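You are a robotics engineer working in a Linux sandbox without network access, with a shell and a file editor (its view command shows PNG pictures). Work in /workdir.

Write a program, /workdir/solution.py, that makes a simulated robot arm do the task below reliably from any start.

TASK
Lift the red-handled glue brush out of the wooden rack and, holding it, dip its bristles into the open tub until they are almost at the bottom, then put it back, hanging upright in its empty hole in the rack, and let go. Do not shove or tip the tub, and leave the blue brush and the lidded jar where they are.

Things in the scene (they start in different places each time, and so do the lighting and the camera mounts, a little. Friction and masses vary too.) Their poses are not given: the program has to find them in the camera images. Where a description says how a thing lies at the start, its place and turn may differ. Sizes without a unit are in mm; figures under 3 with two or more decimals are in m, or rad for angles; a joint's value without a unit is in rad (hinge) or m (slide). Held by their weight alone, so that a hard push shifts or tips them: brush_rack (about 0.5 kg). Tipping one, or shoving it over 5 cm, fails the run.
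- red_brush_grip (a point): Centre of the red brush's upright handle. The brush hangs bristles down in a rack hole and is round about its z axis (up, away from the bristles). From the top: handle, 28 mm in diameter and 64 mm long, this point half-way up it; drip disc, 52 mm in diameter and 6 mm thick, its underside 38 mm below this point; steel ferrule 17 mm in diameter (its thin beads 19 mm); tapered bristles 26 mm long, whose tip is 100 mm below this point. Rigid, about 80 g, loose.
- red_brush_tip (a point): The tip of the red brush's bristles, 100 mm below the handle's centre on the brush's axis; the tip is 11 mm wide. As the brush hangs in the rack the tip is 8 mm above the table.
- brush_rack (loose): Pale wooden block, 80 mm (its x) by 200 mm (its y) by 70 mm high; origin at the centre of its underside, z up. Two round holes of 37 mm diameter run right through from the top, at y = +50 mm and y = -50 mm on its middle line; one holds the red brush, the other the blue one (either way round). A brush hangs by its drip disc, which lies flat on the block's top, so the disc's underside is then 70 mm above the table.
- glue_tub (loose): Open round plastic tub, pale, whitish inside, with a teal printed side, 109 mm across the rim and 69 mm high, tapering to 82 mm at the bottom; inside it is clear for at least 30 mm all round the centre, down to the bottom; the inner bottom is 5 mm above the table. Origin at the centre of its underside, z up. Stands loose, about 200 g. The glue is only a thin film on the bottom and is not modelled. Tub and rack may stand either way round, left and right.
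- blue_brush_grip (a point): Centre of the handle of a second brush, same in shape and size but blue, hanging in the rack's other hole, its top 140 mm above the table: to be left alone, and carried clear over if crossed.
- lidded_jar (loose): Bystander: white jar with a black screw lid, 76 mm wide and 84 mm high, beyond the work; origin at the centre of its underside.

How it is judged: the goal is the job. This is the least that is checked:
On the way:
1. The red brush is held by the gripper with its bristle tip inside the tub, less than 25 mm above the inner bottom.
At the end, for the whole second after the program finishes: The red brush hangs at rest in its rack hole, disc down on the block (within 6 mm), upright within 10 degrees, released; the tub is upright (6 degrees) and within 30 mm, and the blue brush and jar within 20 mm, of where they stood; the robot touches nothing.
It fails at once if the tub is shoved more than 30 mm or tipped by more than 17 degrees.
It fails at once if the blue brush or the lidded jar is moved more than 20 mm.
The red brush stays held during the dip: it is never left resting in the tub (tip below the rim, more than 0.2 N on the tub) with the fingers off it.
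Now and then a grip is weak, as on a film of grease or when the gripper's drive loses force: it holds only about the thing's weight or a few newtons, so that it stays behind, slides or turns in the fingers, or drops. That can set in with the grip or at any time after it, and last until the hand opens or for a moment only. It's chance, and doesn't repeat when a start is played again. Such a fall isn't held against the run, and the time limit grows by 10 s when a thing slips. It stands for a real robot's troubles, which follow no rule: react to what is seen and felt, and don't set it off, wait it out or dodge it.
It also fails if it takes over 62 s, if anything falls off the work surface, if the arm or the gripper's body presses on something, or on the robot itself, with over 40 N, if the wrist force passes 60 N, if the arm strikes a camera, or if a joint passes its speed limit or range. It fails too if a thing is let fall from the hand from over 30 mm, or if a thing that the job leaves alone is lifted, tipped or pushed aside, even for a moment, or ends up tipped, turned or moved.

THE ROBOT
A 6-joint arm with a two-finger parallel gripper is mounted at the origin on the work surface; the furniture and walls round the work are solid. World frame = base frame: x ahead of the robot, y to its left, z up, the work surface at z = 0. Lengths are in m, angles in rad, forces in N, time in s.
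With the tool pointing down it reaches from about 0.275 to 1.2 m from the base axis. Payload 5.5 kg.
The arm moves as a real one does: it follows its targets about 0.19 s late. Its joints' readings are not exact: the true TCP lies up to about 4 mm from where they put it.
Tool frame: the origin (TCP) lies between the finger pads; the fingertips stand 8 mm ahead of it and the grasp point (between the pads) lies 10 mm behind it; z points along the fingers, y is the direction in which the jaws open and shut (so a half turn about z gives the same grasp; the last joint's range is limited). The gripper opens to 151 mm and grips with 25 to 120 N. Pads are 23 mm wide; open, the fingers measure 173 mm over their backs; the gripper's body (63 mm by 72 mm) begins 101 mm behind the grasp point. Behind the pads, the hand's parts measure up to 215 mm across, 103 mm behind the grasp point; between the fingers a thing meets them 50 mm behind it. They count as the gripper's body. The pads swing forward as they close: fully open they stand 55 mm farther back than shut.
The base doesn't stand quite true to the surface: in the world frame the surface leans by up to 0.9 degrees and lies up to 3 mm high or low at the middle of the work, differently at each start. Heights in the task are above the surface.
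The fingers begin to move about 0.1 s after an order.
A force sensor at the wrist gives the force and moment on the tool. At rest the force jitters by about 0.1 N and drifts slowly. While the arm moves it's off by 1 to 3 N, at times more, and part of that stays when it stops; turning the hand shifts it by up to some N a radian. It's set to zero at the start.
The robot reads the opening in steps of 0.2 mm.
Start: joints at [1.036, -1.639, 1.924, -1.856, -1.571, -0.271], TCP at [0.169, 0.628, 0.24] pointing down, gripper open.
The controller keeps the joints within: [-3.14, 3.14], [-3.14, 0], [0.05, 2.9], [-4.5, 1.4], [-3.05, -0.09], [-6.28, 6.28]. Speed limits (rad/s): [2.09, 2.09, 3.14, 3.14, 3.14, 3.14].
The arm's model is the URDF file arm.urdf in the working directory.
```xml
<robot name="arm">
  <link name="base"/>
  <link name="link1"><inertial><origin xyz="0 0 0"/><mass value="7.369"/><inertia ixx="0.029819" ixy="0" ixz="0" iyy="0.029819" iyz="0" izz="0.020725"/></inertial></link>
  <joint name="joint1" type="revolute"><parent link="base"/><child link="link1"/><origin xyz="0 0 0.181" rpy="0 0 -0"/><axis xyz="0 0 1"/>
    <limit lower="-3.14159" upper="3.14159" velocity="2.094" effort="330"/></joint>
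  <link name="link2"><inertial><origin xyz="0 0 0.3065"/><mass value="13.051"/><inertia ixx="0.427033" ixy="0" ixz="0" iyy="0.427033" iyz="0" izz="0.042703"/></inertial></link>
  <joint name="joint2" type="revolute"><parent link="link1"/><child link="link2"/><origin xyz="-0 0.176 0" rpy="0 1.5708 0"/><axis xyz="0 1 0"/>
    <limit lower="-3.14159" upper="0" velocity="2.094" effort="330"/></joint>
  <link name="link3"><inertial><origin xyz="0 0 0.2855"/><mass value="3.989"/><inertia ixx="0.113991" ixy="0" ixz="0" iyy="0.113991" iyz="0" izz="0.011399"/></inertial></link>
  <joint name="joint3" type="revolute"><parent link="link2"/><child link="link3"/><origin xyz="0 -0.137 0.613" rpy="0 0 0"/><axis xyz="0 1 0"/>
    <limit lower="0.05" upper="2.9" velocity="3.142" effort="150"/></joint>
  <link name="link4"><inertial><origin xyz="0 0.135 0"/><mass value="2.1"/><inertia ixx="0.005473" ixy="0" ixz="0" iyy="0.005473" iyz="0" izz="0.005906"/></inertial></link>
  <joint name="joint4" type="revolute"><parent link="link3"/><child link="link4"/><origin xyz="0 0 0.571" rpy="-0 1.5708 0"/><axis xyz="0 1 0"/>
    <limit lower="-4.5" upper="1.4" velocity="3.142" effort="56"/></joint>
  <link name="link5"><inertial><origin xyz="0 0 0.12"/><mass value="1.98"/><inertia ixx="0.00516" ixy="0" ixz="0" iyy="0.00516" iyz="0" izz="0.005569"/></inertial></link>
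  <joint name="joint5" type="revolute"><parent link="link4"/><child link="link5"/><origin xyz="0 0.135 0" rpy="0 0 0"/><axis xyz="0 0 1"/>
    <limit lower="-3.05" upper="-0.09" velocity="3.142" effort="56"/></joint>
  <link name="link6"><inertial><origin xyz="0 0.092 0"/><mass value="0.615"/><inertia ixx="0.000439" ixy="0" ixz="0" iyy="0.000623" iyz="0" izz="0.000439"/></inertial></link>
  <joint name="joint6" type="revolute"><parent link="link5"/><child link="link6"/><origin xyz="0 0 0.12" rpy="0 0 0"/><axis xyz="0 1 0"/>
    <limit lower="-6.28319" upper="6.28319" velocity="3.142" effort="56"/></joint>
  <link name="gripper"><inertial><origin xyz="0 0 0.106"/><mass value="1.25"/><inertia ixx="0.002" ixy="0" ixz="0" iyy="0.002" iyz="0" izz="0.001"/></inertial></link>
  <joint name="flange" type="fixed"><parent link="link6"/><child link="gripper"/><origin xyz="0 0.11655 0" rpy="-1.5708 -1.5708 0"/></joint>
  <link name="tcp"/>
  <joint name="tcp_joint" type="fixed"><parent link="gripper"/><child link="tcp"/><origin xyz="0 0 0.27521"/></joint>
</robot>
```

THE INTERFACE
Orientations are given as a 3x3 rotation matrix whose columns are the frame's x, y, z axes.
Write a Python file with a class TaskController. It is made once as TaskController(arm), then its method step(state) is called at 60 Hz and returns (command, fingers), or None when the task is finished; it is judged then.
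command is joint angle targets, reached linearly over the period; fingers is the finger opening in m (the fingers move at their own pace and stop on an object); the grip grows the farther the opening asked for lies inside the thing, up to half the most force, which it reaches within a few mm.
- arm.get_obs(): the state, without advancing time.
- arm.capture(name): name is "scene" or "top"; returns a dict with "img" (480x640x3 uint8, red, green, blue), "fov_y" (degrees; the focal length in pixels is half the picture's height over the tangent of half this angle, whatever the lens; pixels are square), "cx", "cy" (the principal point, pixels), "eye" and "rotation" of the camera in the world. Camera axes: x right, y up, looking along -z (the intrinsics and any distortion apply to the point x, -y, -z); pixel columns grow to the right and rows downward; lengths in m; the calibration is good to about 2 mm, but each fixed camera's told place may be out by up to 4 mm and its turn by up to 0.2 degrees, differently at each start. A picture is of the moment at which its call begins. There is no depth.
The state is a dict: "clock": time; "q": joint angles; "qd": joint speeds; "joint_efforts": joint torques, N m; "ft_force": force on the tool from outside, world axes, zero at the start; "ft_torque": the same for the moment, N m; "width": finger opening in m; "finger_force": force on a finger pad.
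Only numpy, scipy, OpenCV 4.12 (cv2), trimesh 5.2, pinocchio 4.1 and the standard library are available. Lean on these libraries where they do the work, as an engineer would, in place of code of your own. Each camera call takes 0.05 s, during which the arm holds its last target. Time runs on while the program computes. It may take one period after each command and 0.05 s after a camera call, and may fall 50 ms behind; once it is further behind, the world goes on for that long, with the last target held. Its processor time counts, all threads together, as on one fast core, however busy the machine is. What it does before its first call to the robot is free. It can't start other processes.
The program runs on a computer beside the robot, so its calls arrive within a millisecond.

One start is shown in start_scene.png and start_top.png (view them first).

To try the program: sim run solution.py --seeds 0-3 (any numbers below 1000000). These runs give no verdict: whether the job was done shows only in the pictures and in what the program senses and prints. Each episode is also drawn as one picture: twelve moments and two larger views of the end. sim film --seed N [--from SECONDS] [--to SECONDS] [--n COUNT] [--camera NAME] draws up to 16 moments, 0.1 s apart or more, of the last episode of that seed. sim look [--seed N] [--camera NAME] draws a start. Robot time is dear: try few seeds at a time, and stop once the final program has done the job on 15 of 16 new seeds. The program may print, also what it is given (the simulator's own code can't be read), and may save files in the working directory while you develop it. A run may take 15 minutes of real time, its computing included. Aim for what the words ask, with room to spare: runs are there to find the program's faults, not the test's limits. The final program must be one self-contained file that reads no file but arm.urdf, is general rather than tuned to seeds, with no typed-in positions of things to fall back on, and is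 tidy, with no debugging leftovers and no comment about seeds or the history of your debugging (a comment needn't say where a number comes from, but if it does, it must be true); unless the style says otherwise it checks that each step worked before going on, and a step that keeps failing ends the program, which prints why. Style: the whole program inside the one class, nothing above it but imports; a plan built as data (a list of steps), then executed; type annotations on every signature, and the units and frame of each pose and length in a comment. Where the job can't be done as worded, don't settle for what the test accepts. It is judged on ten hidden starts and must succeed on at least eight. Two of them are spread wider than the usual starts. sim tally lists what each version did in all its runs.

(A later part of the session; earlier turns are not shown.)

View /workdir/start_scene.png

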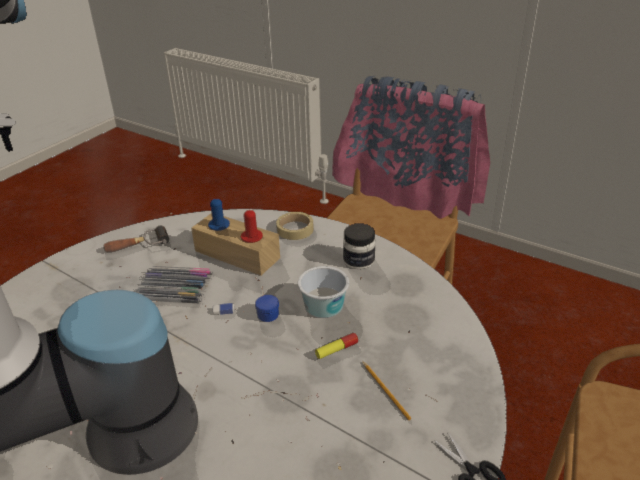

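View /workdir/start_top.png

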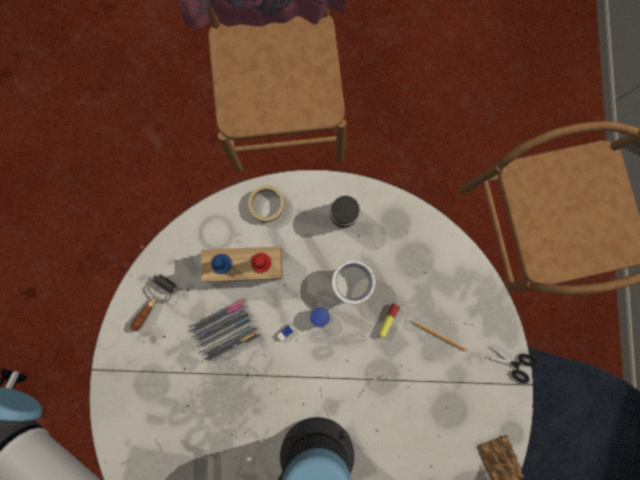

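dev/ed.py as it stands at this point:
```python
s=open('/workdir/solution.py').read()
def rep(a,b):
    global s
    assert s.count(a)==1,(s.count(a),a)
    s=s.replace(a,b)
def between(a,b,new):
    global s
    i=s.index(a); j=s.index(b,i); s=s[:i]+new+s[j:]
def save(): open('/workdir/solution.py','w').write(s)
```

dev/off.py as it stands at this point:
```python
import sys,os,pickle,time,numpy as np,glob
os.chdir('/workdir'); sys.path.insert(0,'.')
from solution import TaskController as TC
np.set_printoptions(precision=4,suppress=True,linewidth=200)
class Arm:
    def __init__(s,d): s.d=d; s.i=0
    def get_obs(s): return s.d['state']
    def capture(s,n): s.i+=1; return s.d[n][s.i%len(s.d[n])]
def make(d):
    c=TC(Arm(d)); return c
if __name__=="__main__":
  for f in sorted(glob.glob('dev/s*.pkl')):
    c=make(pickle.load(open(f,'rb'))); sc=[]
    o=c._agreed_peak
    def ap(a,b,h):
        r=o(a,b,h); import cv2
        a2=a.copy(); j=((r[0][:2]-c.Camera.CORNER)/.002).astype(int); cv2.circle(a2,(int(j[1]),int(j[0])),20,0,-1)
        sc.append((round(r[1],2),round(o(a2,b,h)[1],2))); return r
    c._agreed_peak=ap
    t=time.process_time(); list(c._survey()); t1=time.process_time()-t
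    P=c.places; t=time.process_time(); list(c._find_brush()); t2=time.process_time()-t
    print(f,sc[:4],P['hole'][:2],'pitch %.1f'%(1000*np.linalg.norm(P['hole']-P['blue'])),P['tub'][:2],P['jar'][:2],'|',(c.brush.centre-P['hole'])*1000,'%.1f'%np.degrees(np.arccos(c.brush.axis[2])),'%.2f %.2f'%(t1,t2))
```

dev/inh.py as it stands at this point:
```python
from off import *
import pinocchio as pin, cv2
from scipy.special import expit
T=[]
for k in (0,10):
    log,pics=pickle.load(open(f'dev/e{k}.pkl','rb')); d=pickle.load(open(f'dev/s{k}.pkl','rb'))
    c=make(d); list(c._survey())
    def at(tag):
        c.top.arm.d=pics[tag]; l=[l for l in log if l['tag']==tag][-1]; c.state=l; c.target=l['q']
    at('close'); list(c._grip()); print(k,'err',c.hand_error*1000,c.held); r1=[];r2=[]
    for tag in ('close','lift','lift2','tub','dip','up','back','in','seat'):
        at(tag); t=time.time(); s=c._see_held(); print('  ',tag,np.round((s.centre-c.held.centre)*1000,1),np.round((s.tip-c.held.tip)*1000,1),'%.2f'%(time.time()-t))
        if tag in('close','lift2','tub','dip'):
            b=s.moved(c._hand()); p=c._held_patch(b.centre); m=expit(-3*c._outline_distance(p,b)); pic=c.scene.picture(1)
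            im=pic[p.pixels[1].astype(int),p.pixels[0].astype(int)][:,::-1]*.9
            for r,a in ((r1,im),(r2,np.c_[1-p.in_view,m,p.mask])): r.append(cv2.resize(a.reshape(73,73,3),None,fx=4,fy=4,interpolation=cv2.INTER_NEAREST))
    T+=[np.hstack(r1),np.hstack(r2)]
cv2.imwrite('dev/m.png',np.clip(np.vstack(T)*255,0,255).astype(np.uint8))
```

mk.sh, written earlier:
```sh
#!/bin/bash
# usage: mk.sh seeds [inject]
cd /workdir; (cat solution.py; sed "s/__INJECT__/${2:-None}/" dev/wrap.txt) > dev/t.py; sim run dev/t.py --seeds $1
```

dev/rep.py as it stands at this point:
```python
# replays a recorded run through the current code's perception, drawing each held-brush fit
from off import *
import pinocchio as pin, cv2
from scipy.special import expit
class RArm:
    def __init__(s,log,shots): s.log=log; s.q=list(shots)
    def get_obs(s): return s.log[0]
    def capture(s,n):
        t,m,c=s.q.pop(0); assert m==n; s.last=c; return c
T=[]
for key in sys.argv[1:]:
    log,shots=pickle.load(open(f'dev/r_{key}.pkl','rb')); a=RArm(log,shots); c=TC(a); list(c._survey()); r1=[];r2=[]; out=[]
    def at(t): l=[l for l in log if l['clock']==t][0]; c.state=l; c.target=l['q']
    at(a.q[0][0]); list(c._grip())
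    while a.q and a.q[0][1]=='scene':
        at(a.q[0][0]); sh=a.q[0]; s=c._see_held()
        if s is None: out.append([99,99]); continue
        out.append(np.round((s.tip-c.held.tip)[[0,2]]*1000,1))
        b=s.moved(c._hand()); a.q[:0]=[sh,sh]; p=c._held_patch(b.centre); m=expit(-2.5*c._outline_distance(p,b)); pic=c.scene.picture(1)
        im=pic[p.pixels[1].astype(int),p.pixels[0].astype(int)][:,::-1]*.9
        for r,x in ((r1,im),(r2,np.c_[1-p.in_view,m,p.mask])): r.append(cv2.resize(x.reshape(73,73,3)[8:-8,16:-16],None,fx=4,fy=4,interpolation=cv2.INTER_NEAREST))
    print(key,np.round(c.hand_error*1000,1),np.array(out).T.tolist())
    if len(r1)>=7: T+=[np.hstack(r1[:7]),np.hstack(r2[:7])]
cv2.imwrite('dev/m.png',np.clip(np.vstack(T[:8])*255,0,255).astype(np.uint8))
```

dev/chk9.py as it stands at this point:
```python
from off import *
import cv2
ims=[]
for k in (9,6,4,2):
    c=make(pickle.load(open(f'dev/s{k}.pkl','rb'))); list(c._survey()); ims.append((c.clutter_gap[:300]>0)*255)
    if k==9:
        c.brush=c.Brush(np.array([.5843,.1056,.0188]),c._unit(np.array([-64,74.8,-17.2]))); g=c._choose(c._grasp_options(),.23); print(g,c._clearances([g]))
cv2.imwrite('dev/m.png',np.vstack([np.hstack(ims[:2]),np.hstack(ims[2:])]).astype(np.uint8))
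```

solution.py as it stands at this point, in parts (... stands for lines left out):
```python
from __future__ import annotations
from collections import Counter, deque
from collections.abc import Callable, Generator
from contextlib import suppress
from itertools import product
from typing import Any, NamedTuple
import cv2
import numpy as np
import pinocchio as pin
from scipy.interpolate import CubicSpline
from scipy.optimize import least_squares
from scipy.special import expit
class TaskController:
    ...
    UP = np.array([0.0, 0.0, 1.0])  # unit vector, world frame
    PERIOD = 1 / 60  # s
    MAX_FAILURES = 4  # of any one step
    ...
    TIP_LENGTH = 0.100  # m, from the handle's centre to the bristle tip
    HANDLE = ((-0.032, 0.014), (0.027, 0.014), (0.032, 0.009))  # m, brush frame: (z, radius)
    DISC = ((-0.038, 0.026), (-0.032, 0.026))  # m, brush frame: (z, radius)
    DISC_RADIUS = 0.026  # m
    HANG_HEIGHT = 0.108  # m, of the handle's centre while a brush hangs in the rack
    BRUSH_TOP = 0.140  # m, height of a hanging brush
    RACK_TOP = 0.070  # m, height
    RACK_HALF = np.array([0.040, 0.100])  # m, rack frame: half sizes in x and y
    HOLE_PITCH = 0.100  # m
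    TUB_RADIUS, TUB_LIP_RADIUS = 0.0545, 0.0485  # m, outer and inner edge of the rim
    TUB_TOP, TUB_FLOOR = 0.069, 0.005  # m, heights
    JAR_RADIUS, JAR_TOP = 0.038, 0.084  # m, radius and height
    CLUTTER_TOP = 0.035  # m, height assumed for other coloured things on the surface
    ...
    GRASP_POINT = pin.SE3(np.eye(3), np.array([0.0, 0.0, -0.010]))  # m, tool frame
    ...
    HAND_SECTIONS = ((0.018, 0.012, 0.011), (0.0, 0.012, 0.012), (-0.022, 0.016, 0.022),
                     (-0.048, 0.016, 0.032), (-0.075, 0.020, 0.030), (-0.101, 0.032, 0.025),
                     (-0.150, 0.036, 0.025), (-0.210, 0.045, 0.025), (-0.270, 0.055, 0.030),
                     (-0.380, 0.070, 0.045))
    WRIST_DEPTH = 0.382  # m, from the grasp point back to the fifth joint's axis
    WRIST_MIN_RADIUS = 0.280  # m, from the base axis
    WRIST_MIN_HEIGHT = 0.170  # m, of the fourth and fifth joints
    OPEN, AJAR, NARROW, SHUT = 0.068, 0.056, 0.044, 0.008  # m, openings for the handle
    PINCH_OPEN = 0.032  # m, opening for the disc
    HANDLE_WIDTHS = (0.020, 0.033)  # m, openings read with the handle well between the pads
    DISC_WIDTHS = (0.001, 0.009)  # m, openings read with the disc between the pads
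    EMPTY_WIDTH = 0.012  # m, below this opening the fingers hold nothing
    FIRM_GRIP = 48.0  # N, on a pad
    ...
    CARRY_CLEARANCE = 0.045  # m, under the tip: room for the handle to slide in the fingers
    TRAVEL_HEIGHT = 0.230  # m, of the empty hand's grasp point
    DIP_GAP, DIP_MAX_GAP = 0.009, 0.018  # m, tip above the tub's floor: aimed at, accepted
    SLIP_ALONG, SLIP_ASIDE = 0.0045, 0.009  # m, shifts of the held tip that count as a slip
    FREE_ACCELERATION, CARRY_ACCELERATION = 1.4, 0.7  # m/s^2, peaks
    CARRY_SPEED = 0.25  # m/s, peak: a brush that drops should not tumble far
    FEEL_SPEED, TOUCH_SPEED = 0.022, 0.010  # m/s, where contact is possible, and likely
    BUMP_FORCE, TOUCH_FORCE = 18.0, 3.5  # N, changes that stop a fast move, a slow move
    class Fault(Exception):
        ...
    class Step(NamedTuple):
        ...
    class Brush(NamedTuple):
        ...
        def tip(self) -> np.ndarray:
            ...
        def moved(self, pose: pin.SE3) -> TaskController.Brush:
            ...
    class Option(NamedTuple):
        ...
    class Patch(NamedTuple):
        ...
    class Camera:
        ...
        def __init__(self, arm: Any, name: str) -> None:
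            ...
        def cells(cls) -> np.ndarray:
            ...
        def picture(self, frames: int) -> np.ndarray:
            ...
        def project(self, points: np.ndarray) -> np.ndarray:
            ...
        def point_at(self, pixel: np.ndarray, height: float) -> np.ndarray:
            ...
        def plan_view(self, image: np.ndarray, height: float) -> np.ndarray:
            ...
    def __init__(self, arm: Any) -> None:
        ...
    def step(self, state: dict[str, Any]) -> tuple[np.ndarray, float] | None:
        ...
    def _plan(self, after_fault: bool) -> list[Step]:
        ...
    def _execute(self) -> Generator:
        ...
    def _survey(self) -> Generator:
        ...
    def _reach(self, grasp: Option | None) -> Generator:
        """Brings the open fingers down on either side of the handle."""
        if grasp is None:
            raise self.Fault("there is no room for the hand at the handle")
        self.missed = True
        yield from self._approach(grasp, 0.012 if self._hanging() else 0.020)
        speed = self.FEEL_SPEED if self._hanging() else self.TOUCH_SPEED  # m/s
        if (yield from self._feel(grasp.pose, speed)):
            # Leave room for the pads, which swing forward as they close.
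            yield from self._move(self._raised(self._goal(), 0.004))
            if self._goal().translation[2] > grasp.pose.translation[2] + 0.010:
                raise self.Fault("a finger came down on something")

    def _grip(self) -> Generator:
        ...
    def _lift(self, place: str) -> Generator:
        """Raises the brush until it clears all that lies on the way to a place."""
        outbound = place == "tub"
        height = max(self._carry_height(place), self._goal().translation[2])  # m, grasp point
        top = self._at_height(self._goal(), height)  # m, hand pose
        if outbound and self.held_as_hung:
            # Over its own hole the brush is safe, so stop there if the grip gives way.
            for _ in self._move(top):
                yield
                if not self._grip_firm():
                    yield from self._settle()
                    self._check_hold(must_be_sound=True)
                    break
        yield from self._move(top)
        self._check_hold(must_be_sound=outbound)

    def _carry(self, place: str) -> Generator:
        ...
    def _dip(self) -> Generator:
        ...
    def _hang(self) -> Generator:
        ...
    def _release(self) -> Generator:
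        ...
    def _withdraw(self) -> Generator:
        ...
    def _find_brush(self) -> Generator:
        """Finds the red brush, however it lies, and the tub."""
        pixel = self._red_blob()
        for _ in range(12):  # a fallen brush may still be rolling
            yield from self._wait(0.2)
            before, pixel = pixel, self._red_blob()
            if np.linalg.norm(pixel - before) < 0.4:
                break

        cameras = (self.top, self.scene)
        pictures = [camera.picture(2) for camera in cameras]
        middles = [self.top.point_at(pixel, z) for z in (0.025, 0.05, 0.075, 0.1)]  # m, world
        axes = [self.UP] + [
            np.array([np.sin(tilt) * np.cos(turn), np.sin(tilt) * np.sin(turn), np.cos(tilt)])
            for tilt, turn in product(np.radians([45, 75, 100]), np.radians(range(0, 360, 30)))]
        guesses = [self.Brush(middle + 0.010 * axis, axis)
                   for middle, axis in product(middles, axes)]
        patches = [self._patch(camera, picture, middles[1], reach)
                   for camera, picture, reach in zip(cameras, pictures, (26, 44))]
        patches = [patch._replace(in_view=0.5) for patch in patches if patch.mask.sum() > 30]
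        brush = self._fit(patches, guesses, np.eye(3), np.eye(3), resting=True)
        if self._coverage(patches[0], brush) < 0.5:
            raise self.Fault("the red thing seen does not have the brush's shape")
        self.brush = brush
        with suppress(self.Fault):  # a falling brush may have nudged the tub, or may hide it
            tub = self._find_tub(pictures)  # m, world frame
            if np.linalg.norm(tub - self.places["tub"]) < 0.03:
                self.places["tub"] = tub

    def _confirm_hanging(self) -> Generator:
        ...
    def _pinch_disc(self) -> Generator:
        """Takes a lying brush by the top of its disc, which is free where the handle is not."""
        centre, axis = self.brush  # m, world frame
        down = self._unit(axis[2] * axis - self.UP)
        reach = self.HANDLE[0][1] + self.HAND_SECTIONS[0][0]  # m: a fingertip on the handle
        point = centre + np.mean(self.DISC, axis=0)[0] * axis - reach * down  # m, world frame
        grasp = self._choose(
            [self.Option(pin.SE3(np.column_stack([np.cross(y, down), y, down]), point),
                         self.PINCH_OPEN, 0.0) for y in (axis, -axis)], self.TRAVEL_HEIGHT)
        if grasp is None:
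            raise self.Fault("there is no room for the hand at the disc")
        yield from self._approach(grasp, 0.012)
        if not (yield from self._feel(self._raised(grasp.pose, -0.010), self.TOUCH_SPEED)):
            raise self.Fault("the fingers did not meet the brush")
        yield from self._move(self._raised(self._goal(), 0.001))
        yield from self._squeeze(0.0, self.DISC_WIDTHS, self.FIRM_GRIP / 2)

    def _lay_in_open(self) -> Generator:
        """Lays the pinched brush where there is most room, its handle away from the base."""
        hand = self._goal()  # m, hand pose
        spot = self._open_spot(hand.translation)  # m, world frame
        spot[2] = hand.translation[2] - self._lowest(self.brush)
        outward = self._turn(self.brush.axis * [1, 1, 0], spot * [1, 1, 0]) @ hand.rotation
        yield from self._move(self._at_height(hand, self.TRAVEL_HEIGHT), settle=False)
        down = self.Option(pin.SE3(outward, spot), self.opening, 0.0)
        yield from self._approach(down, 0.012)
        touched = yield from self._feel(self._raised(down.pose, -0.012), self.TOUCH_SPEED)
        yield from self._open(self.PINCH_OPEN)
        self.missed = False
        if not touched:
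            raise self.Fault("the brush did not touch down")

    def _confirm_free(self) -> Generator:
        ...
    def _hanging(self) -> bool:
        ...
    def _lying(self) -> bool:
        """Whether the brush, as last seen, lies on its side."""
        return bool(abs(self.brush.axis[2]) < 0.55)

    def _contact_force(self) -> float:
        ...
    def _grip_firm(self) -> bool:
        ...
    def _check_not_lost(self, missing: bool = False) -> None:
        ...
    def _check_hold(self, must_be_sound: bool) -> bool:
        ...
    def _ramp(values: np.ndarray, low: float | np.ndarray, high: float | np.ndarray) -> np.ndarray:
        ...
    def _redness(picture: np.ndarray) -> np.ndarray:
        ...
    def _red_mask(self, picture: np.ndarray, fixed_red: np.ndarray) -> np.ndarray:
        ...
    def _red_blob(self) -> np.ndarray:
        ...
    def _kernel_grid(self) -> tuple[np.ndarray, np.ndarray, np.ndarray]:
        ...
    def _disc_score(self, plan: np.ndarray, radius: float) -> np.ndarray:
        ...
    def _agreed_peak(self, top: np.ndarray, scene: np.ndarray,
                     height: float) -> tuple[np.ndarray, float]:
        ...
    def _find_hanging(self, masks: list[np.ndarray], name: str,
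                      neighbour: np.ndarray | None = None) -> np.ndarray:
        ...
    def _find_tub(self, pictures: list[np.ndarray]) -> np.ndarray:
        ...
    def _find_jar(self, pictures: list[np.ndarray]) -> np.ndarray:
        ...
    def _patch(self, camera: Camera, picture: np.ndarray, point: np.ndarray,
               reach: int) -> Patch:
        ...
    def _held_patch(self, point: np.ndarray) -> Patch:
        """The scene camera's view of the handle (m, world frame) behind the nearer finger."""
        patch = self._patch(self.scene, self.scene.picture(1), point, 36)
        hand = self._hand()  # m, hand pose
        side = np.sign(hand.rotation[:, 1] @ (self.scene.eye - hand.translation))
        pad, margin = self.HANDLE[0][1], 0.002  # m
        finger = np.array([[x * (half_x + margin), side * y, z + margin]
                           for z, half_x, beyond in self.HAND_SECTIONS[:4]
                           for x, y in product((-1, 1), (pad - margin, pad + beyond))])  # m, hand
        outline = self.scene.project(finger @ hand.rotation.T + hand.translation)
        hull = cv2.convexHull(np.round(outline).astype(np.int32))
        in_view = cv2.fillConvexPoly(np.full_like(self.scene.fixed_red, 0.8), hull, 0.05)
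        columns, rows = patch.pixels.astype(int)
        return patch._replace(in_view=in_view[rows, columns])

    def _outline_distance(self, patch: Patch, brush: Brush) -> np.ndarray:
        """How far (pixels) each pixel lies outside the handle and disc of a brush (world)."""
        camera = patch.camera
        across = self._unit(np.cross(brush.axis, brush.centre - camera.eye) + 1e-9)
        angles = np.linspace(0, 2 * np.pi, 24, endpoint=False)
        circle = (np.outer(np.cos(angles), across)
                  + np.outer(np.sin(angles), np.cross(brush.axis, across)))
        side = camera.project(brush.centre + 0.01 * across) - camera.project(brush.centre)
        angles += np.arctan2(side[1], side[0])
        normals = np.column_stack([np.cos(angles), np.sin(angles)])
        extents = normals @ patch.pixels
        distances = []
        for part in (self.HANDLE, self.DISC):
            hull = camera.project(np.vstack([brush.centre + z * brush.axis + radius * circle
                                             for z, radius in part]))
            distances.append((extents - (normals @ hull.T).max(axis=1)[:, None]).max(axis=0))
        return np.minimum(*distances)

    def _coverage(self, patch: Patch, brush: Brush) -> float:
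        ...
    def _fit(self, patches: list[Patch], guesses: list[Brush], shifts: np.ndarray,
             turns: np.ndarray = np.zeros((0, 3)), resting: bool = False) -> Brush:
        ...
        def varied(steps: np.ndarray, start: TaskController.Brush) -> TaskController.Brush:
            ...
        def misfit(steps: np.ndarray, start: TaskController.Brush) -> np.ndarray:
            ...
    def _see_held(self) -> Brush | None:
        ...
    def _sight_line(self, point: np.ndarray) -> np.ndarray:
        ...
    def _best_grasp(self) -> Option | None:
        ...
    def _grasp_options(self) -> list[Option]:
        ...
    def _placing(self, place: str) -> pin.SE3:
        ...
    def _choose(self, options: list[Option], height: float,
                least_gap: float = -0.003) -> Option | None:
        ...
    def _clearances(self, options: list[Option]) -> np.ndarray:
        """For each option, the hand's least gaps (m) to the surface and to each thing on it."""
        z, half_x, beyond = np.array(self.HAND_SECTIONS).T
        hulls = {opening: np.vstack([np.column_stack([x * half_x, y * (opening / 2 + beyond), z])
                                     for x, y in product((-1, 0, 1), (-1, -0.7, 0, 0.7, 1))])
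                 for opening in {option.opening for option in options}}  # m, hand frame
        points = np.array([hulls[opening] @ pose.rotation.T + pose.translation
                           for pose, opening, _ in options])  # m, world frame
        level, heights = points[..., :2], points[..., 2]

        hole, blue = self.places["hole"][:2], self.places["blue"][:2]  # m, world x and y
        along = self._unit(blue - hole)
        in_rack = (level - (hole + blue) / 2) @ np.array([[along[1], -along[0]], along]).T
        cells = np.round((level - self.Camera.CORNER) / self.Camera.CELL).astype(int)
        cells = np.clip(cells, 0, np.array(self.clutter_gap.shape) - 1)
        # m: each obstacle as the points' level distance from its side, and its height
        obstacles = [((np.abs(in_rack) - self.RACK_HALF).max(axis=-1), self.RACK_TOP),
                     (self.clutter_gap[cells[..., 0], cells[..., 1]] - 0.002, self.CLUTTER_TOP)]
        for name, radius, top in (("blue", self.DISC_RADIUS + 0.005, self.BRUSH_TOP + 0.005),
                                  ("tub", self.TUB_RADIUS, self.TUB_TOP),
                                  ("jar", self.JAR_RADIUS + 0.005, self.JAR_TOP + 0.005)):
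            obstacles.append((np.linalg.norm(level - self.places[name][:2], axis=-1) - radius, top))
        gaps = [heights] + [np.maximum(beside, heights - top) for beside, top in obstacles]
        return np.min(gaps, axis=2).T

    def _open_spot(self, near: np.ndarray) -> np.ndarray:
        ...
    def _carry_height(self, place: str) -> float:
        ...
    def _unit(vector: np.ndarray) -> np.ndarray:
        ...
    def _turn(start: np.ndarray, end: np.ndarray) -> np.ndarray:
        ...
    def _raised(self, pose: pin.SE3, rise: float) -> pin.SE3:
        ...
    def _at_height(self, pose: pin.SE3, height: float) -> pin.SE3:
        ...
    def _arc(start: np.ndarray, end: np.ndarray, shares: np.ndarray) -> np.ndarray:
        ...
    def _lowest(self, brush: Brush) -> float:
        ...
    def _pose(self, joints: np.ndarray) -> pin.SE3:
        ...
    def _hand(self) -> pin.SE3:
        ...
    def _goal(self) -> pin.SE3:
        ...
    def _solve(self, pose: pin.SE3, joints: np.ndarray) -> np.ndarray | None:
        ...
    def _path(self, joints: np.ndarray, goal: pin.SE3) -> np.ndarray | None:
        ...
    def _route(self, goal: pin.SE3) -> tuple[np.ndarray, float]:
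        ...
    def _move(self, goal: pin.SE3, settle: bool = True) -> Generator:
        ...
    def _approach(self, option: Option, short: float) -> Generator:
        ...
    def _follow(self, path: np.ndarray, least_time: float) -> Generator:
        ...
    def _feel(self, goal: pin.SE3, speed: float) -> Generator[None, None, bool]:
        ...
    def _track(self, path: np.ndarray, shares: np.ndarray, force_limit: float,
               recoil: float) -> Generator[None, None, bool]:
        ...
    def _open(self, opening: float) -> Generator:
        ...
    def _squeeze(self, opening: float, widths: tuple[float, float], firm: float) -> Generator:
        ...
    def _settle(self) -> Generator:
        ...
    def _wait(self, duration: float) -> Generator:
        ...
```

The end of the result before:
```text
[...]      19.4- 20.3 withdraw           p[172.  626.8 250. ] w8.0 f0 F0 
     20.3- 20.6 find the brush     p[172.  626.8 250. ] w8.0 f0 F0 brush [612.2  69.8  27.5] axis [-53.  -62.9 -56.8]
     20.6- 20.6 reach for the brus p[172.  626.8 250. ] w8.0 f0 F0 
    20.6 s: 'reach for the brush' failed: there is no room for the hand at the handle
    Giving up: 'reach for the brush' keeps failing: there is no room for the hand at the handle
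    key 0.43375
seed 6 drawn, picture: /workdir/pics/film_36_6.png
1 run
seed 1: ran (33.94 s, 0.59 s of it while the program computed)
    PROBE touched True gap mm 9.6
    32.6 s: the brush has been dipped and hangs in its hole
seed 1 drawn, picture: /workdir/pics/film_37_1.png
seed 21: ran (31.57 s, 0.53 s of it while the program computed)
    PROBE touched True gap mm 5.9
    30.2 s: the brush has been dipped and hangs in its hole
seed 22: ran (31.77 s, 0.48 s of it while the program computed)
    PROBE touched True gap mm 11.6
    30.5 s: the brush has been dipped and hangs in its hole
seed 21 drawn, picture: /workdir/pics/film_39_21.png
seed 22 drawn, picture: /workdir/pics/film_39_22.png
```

```bash
cd /workdir; python3 - <<'E'
import sys; sys.path.insert(0,'dev')
from ed import *
rep('''lies on its side."""
        return bool(abs(self.brush.axis[2]) < 0.55)''','''lies on its side or has its bristles up."""
        return bool(self.brush.axis[2] < 0.55)''')
between("        spot[2] = hand.translation[2]","        yield from self._approach(down",'''        swing = self._turn(self.brush.axis * [1, 1, 0], spot * [1, 1, 0])
        resting = self._unit(spot) - 0.2 * self.UP  # its axis as it rests on disc and handle
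        rotation = self._turn(swing @ self.brush.axis, resting) @ swing @ hand.rotation
        pose = pin.SE3(rotation, spot)  # m, hand pose
        depth = -self._lowest(self.brush.moved(pose * hand.inverse()))  # m, under the grasp point
        down = self.Option(self._raised(pose, depth), self.opening, 0.0)
        yield from self._move(self._at_height(hand, self.TRAVEL_HEIGHT), settle=False)
''')
save()
E
dev/mk.sh 6 "('carry it to the rack',1,0.8,0.031,0.4)"| cut -c1-170
```

```text
seed 6: ran (20.25 s, 2.92 s of it while the program computed)
  peaks (forces smoothed over 0.04 s; joint_speed as a share of its limit): {'wrist_N': 8.93, 'joint_speed': 0.68}
  printed:
      0.1-  0.1 find the things    p[169.5 627.5 250. ] w150.8 f0 F0 brush [515.9 -14.7 108. ] axis [  0.   0. 100.] {'hole': array([515.9, -14.7, 108. ]), 'blue': array(
      0.1-  4.6 reach for the brus p[515.8 -14.7 108.1] w68.0 f0 F5  feel:False,0.1
      4.6-  5.7 grip the handle    p[518.7 -15.5 108.5] w24.9 f59 F10 err [ 2.5 -0.7  0. ] held [0.  0.  0.5] [  -0.    0. -100.] z [   0.1   -0.  -100. ]
      5.7-  7.5 lift the brush out p[518.3 -15.3 228.9] w24.7 f63 F7  see:[-1.5  0.   4.1] see:[-0.2 -0.   4.4]
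      7.5-  9.1 carry it to the tu p[ 446.2 -143.7  229.4] w24.7 f63 F2  see:[-2.3 -0.   4.9]
    9.1 s: 'carry it to the tub' failed: the brush has shifted in the fingers
      9.1-  9.6 lift it clear      p[ 446. -144.  234.] w24.7 f63 F1  see:[ 0.8 -0.   0.4]
    INJECT 10.45
      9.6- 11.1 carry it to the ra p[515.4 -16.  234.4] w11.4 f0 F2 
    11.1 s: 'carry it to the rack' failed: the brush slipped out of the fingers
     11.1- 13.6 withdraw           p[172.4 626.6 250. ] w8.0 f0 F5 
     13.6- 13.8 find the brush     p[172.1 626.8 250.1] w8.0 f0 F0 brush [599.3  34.2  45.1] axis [-61.7 -63.6  46.2]
     13.8- 13.8 pinch the fallen b p[172.1 626.8 250.1] w8.0 f0 F0 
    13.8 s: 'pinch the fallen brush's disc' failed: there is no room for the hand at the disc
     13.8- 15.0 withdraw           p[172.  626.8 250. ] w8.0 f0 F0 
     15.0- 15.2 find the brush     p[172.  626.9 250. ] w8.0 f0 F0 brush [599.1  34.   44.6] axis [-61.9 -63.8  45.9]
     15.2- 15.2 pinch the fallen b p[172.  626.9 250. ] w8.0 f0 F0 
    15.2 s: 'pinch the fallen brush's disc' failed: there is no room for the hand at the disc
     15.2- 16.3 withdraw           p[172.1 626.8 250. ] w8.0 f0 F0 
     16.3- 16.5 find the brush     p[171.9 626.8 250. ] w8.0 f0 F0 brush [599.1  34.1  44.9] axis [-61.5 -63.9  46.2]
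     16.5- 16.5 pinch the fallen b p[171.9 626.8 250. ] w8.0 f0 F0 
    16.5 s: 'pinch the fallen brush's disc' failed: there is no room for the hand at the disc
     16.5- 17.7 withdraw           p[172.  626.9 250.1] w8.0 f0 F0 
     17.7- 17.9 find the brush     p[172.  626.9 250.1] w8.0 f0 F0 brush [599.4  34.3  44.6] axis [-61.4 -63.9  46.3]
     17.9- 17.9 pinch the fallen b p[172.  626.9 250.1] w8.0 f0 F0 
    17.9 s: 'pinch the fallen brush's disc' failed: there is no room for the hand at the disc
    Giving up: 'pinch the fallen brush's disc' keeps failing: there is no room for the hand at the disc
    key 0.43375
seed 6 drawn, picture: /workdir/pics/film_40_6.png
1 run
```

```bash
cd /workdir; python3 - <<'E'
import pickle,cv2,numpy as np
log,sh=pickle.load(open('dev/r_0.43375.pkl','rb'))
a=[c for t,n,c in sh if n=='top'][-1]['img'][160:300,230:400,::-1]; b=[c for t,n,c in sh if n=='scene'][-1]['img'][180:320,220:390,::-1]
cv2.imwrite('dev/m.png',cv2.resize(np.hstack([a,b]),None,fx=4,fy=4,interpolation=cv2.INTER_CUBIC))
E
sim tally | tail -8
```

View /workdir/dev/m.png

```text
version 12, dev/t.py: 1 runs, on seeds 9; peak wrist force 35 N, highest fall 140 mm, largest shift of a thing to be left alone 2 mm
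version 13, dev/t.py: 1 runs, on seeds 9; peak wrist force 14 N, highest fall 139 mm, largest shift of a thing to be left alone 2 mm
version 14, dev/t.py: 1 runs, on seeds 9; peak wrist force 10 N, highest fall 154 mm, largest shift of a thing to be left alone 2 mm
version 15, dev/t.py: 1 runs, on seeds 6; peak wrist force 11 N, highest fall 0 mm, largest shift of a thing to be left alone 0 mm
version 16, dev/t.py: 1 runs, on seeds 6; peak wrist force 9 N, highest fall 64 mm, largest shift of a thing to be left alone 0 mm
version 17, dev/t.py: 3 runs, on seeds 1,21-22; peak wrist force 12 N, highest fall 0 mm, largest shift of a thing to be left alone 0 mm
version 18, dev/t.py: 1 runs, on seeds 6; peak wrist force 9 N, highest fall 84 mm, largest shift of a thing to be left alone 6 mm
The program as it stands hasn't run.
```

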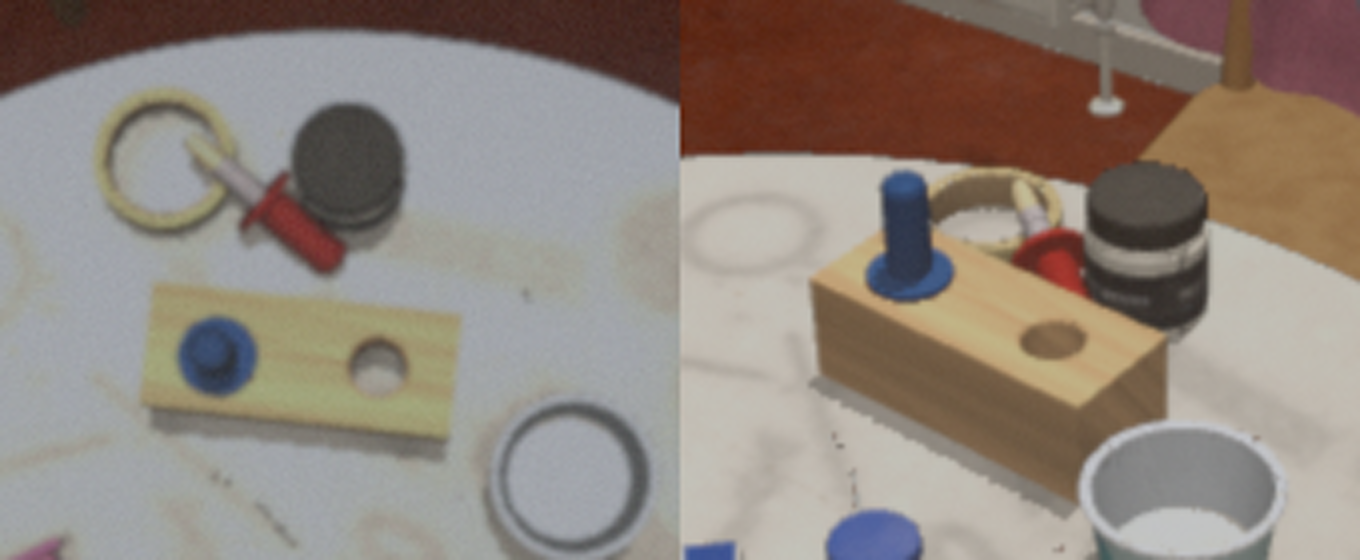

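```bash
cd /workdir; python3 - <<'E'
import sys; sys.path.insert(0,'dev')
from ed import *
rep('''        patches = [patch._replace(in_view=0.5) for patch in patches if patch.mask.sum() > 30]
''','''        patches = [self._behind(patch, self._solids()) for patch in patches
                   if patch.mask.sum() > 30]
''')
between("        outline = self.scene.project(finger","    def _outline_distance",'''        return self._behind(patch, [finger @ hand.rotation.T + hand.translation])

    def _behind(self, patch: Patch, solids: list[np.ndarray]) -> Patch:
        """The patch, marked where convex solids (corners in m, world frame) may hide the brush."""
        in_view = np.full_like(patch.camera.fixed_red, 0.8)
        for corners in solids:
            outline = np.round(patch.camera.project(corners)).astype(np.int32)
            cv2.fillConvexPoly(in_view, cv2.convexHull(outline), 0.05)
        columns, rows = patch.pixels.astype(int)
        return patch._replace(in_view=in_view[rows, columns])

    def _solids(self) -> list[np.ndarray]:
        """Corners (m, world frame) of prisms round the rack, the tub and the jar."""
        angles = np.linspace(0, 2 * np.pi, 16, endpoint=False)
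        circle = np.column_stack([np.cos(angles), np.sin(angles)])
        square = np.array(list(product((-1, 1), repeat=2)))
        middle, axes = self._rack_frame()
        prisms = ((middle + (square * self.RACK_HALF) @ axes.T, self.RACK_TOP),
                  (self.places["tub"][:2] + self.TUB_RADIUS * circle, self.TUB_TOP),
                  (self.places["jar"][:2] + self.JAR_RADIUS * circle, self.JAR_TOP))
        return [np.array([[x, y, z] for x, y in base for z in (0.0, top)]) for base, top in prisms]

    def _rack_frame(self) -> tuple[np.ndarray, np.ndarray]:
        """The rack's middle (m, world x and y), and its x and y axes as columns."""
        hole, blue = self.places["hole"][:2], self.places["blue"][:2]  # m, world x and y
        along = self._unit(blue - hole)
        return (hole + blue) / 2, np.column_stack([[along[1], -along[0]], along])

''')
between('''        hole, blue = self.places["hole"][:2], self.places["blue"][:2]  # m, world x and y
        along = self._unit(blue - hole)
        in_rack''',"        cells = np.round(",'''        middle, axes = self._rack_frame()
        in_rack = (level - middle) @ axes  # m, rack frame
''')
between("        down = self._unit(axis[2] * axis - self.UP)","        if grasp is None:\n            raise self.Fault(\"there is no room for the hand at the disc",'''        disc = centre + np.mean(self.DISC, axis=0)[0] * axis  # m, world frame
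        reach = self.HANDLE[0][1] + self.HAND_SECTIONS[0][0]  # m: a fingertip on the handle
        options = []
        for roll, y in product(np.radians(range(-30, 31, 10)), (axis, -axis)):
            z = pin.exp3(roll * axis) @ self._unit(axis[2] * axis - self.UP)
            pose = pin.SE3(np.column_stack([np.cross(y, z), y, z]), disc - reach * z)  # m, world
            options.append(self.Option(pose, self.PINCH_OPEN, 3 * abs(roll)))
        grasp = self._choose(options, self.TRAVEL_HEIGHT)
''')
rep('''                if not self._grip_firm():
                    yield from self._settle()
''','''                if not self._grip_firm():
                    self.held_as_hung = False
                    yield from self._settle()
''')
save()
E
cat > dev/loose.py <<'E'
from off import *
for key,k,tmax in (('0.43375',6,99),('0.42050',9,14),('0.42050',9,31),('0.40377',11,14),('0.44836',4,12),('0.41615',8,21)):
    log,shots=pickle.load(open(f'dev/r_{key}.pkl','rb')); c=make(pickle.load(open(f'dev/s{k}.pkl','rb'))); list(c._survey())
    c.top.arm.d={n:[x for t,m,x in shots if m==n and t<tmax][-2:] for n in('top','scene')}
    list(c._find_brush()); g=c._best_grasp(); print(k,c.brush.centre*1000,c.brush.axis,'direct',g and c._clearances([g]).min())
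    if g is None:
        o=c._choose; c._choose=lambda *a:(lambda r:(print('  pinch',r and (r.cost,c._clearances([r]))),r)[1])(o(*a))
        c.forces.extend([np.zeros(3)]*6)
        try: next(c._pinch_disc())
        except c.Fault as f: print(f)
E
export OMP_NUM_THREADS=1; python3 dev/loose.py; python3 dev/off.py | cut -d'|' -f2; awk 'length>100' solution.py
```

```text
6 [604.6954  35.8733  17.4527] [-0.6145 -0.7768 -0.1377] direct None
  pinch None
there is no room for the hand at the disc
9 [584.5301 105.5778  18.7257] [-0.6551  0.74   -0.1522] direct None
  pinch (np.float64(0.0), array([[0.0338, 0.0867, 0.0062, 0.1282, 0.0538, 0.0449]]))
9 [586.8133 262.8459  17.3774] [ 0.8965  0.3926 -0.2053] direct 0.004650632499250643
11 [525.8582 -59.7634  19.5892] [-0.3306 -0.927  -0.1773] direct 0.005868934767923984
4 [ 559.369  -274.126    20.4265] [ 0.2335 -0.956  -0.1775] direct 0.0075607979976445895
8 [ 457.087  -239.7342  103.7869] [ 0.0045 -0.002   1.    ] direct 0.016596204491629366
 [ 0.2503 -0.2235 -1.2033] 0.5 0.32 0.73
 [ 2.0563  0.9171 -3.5854] 1.8 0.31 0.80
 [-0.6741  0.0351 -0.4732] 2.8 0.33 0.76
 [-0.1662  1.0195 -2.1413] 0.8 0.30 0.78
 [ 0.5546  1.1489 -2.0209] 1.1 0.32 0.82
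 [ 0.0055  0.6993 -2.3108] 0.9 0.34 0.85
 [ 0.7699  1.3105 -2.8173] 0.4 0.31 0.83
 [-0.4297  0.3105 -1.5806] 2.6 0.31 0.99
 [ 0.9423  0.5585 -2.2283] 1.5 0.33 1.01
 [ 1.0754  1.0416 -2.2981] 1.5 0.33 0.81
 [ 1.1942  1.3327 -2.4669] 1.0 0.31 0.98
 [ 0.4696  0.4623 -1.9019] 0.9 0.31 0.78
```

```bash
cd /workdir; python3 - <<'E'
import sys; sys.path.insert(0,'dev')
from ed import *
rep("self._behind(patch, self._solids())","self._behind(patch, self._solids_beside(middles[1]))")
rep('''    def _solids(self) -> list[np.ndarray]:
        """Corners (m, world frame) of prisms round the rack, the tub and the jar."""
''','''    def _solids_beside(self, point: np.ndarray) -> list[np.ndarray]:
        """Corners of the rack, tub and jar, except one under a point (all m, world frame)."""
''')
rep("square = np.array(list(product((-1, 1), repeat=2)))","square = np.array([[-1, -1], [1, -1], [1, 1], [-1, 1]])")
rep('''        return [np.array([[x, y, z] for x, y in base for z in (0.0, top)]) for base, top in prisms]
''','''        return [np.array([[x, y, z] for x, y in base for z in (0.0, top)]) for base, top in prisms
                if cv2.pointPolygonTest(np.float32(base), tuple(point[:2]), False) < 0]
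''')
rep("fixed_red, 0.8)","fixed_red, 0.6)")
save()
E
sed -i "s/(print('  pinch',r and (r.cost,c._clearances(\[r\]))),r)/(print('  pinch',r and (r.cost,c._clearances([r])),c._clearances(a[0])[::2] if r is None else ''),r)/" dev/loose.py
export OMP_NUM_THREADS=1; python3 dev/loose.py; python3 dev/off.py | cut -d'|' -f2; awk 'length>100' solution.py; python3 dev/inh.py | tail -20
```

```text
6 [604.5512  36.0231  17.438 ] [-0.6229 -0.7668 -0.155 ] direct None
  pinch None [[ 0.0247  0.0468  0.004   0.063   0.1633 -0.0337]
 [ 0.0276  0.0412  0.005   0.06    0.1543 -0.0273]
 [ 0.0302  0.0297  0.0057  0.0552  0.1506 -0.0219]
 [ 0.0325  0.0245  0.0046  0.0317  0.1513 -0.0154]
 [ 0.0302  0.0198  0.0026  0.0092  0.151  -0.0082]
 [ 0.0276  0.0136  0.001  -0.011   0.1517 -0.0054]
 [ 0.0247  0.006  -0.0019 -0.0273  0.1581 -0.0024]]
there is no room for the hand at the disc
9 [584.4192 105.7122  18.7499] [-0.6462  0.745  -0.1657] direct None
  pinch (np.float64(0.0), array([[0.0339, 0.0878, 0.0081, 0.1292, 0.0534, 0.0462]])) 
9 [586.7575 262.8227  17.4135] [ 0.8976  0.3907 -0.2042] direct 0.00468123294460376
11 [525.8841 -59.7345  19.6031] [-0.3298 -0.927  -0.1785] direct 0.005879378727936167
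4 [ 559.3253 -274.1316   20.4651] [ 0.2287 -0.958  -0.1731] direct 0.007578295313176123
8 [ 457.3872 -239.4794  104.9137] [ 0.0174 -0.0008  0.9998] direct 0.017204704066405035
 [ 0.8579  0.5821 -0.7505] 1.3 0.30 0.93
 [ 1.846   0.8205 -1.4527] 2.9 0.33 0.90
 [ 1.1232  0.6366 -0.8972] 1.8 0.31 0.85
 [ 1.0581  1.0158 -1.0692] 2.0 0.31 0.92
 [ 1.0723  0.8783 -0.9498] 1.9 0.32 0.91
 [ 0.0941  0.2317 -0.4691] 0.5 0.34 0.90
 [ 1.2637  1.0756 -1.1692] 2.2 0.28 0.96
 [ 1.2498  0.3823 -0.9819] 1.8 0.34 0.92
 [ 0.1725 -0.6382  0.2889] 0.6 0.31 0.83
 [ 1.3499  1.0221 -1.1015] 2.4 0.35 1.08
 [ 0.546   0.5523 -0.642 ] 0.9 0.34 0.88
 [ 0.8446  0.4045 -0.7996] 1.2 0.37 0.87
0 err [ 3.5381 -1.5566  0.0036] Brush(centre=array([0.0005, 0.    , 0.0005]), axis=array([ 0.0002,  0.    , -1.    ]))
   close [ 0.5  0.  -0.5] [ 0.1  0.  -0.5] 0.06
   lift [ 0.1 -0.  -0.7] [ 1.5 -0.  -0.7] 0.06
   lift2 [-0.2  0.  -1.6] [ 0.1 -0.  -1.6] 0.05
   tub [-3.3  0.  -1.7] [-2.7 -0.  -1.7] 0.05
   dip [-3.   0.  -0.1] [-1.6 -0.  -0.1] 0.06
   up [-3.2 -0.  -1.6] [-2.9 -0.  -1.6] 0.05
   back [-0.4 -0.  -1.7] [-0.  -0.  -1.7] 0.05
   in [ 0.6 -0.  -0.4] [ 1.1 -0.  -0.4] 0.05
   seat [ 0.4  0.  -0.5] [ 0.5  0.  -0.5] 0.06
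10 err [ 2.4987 -0.5353  0.0028] Brush(centre=array([0.0018, 0.    , 0.0005]), axis=array([-0.0002,  0.    , -1.    ]))
   close [ 0.5  0.  -0.4] [ 0.  -0.  -0.4] 0.05
   lift [ 0.8 -0.  -0.8] [ 0.5 -0.  -0.8] 0.05
   lift2 [ 1.   0.  -1.5] [ 1.2 -0.  -1.5] 0.06
   tub [-0.3 -0.  -1. ] [ 0.5 -0.  -1. ] 0.06
   dip [-1.   0.   0.1] [-0.3  0.   0.1] 0.06
   up [-0.3  0.  -1. ] [ 0.6 -0.  -1. ] 0.06
   back [ 1.   0.  -1.5] [ 1.7 -0.  -1.5] 0.06
   in [ 0.3  0.  -0.4] [ 0.1  0.  -0.4] 0.06
   seat [ 0.5 -0.  -0.4] [-0.  -0.  -0.4] 0.06
```

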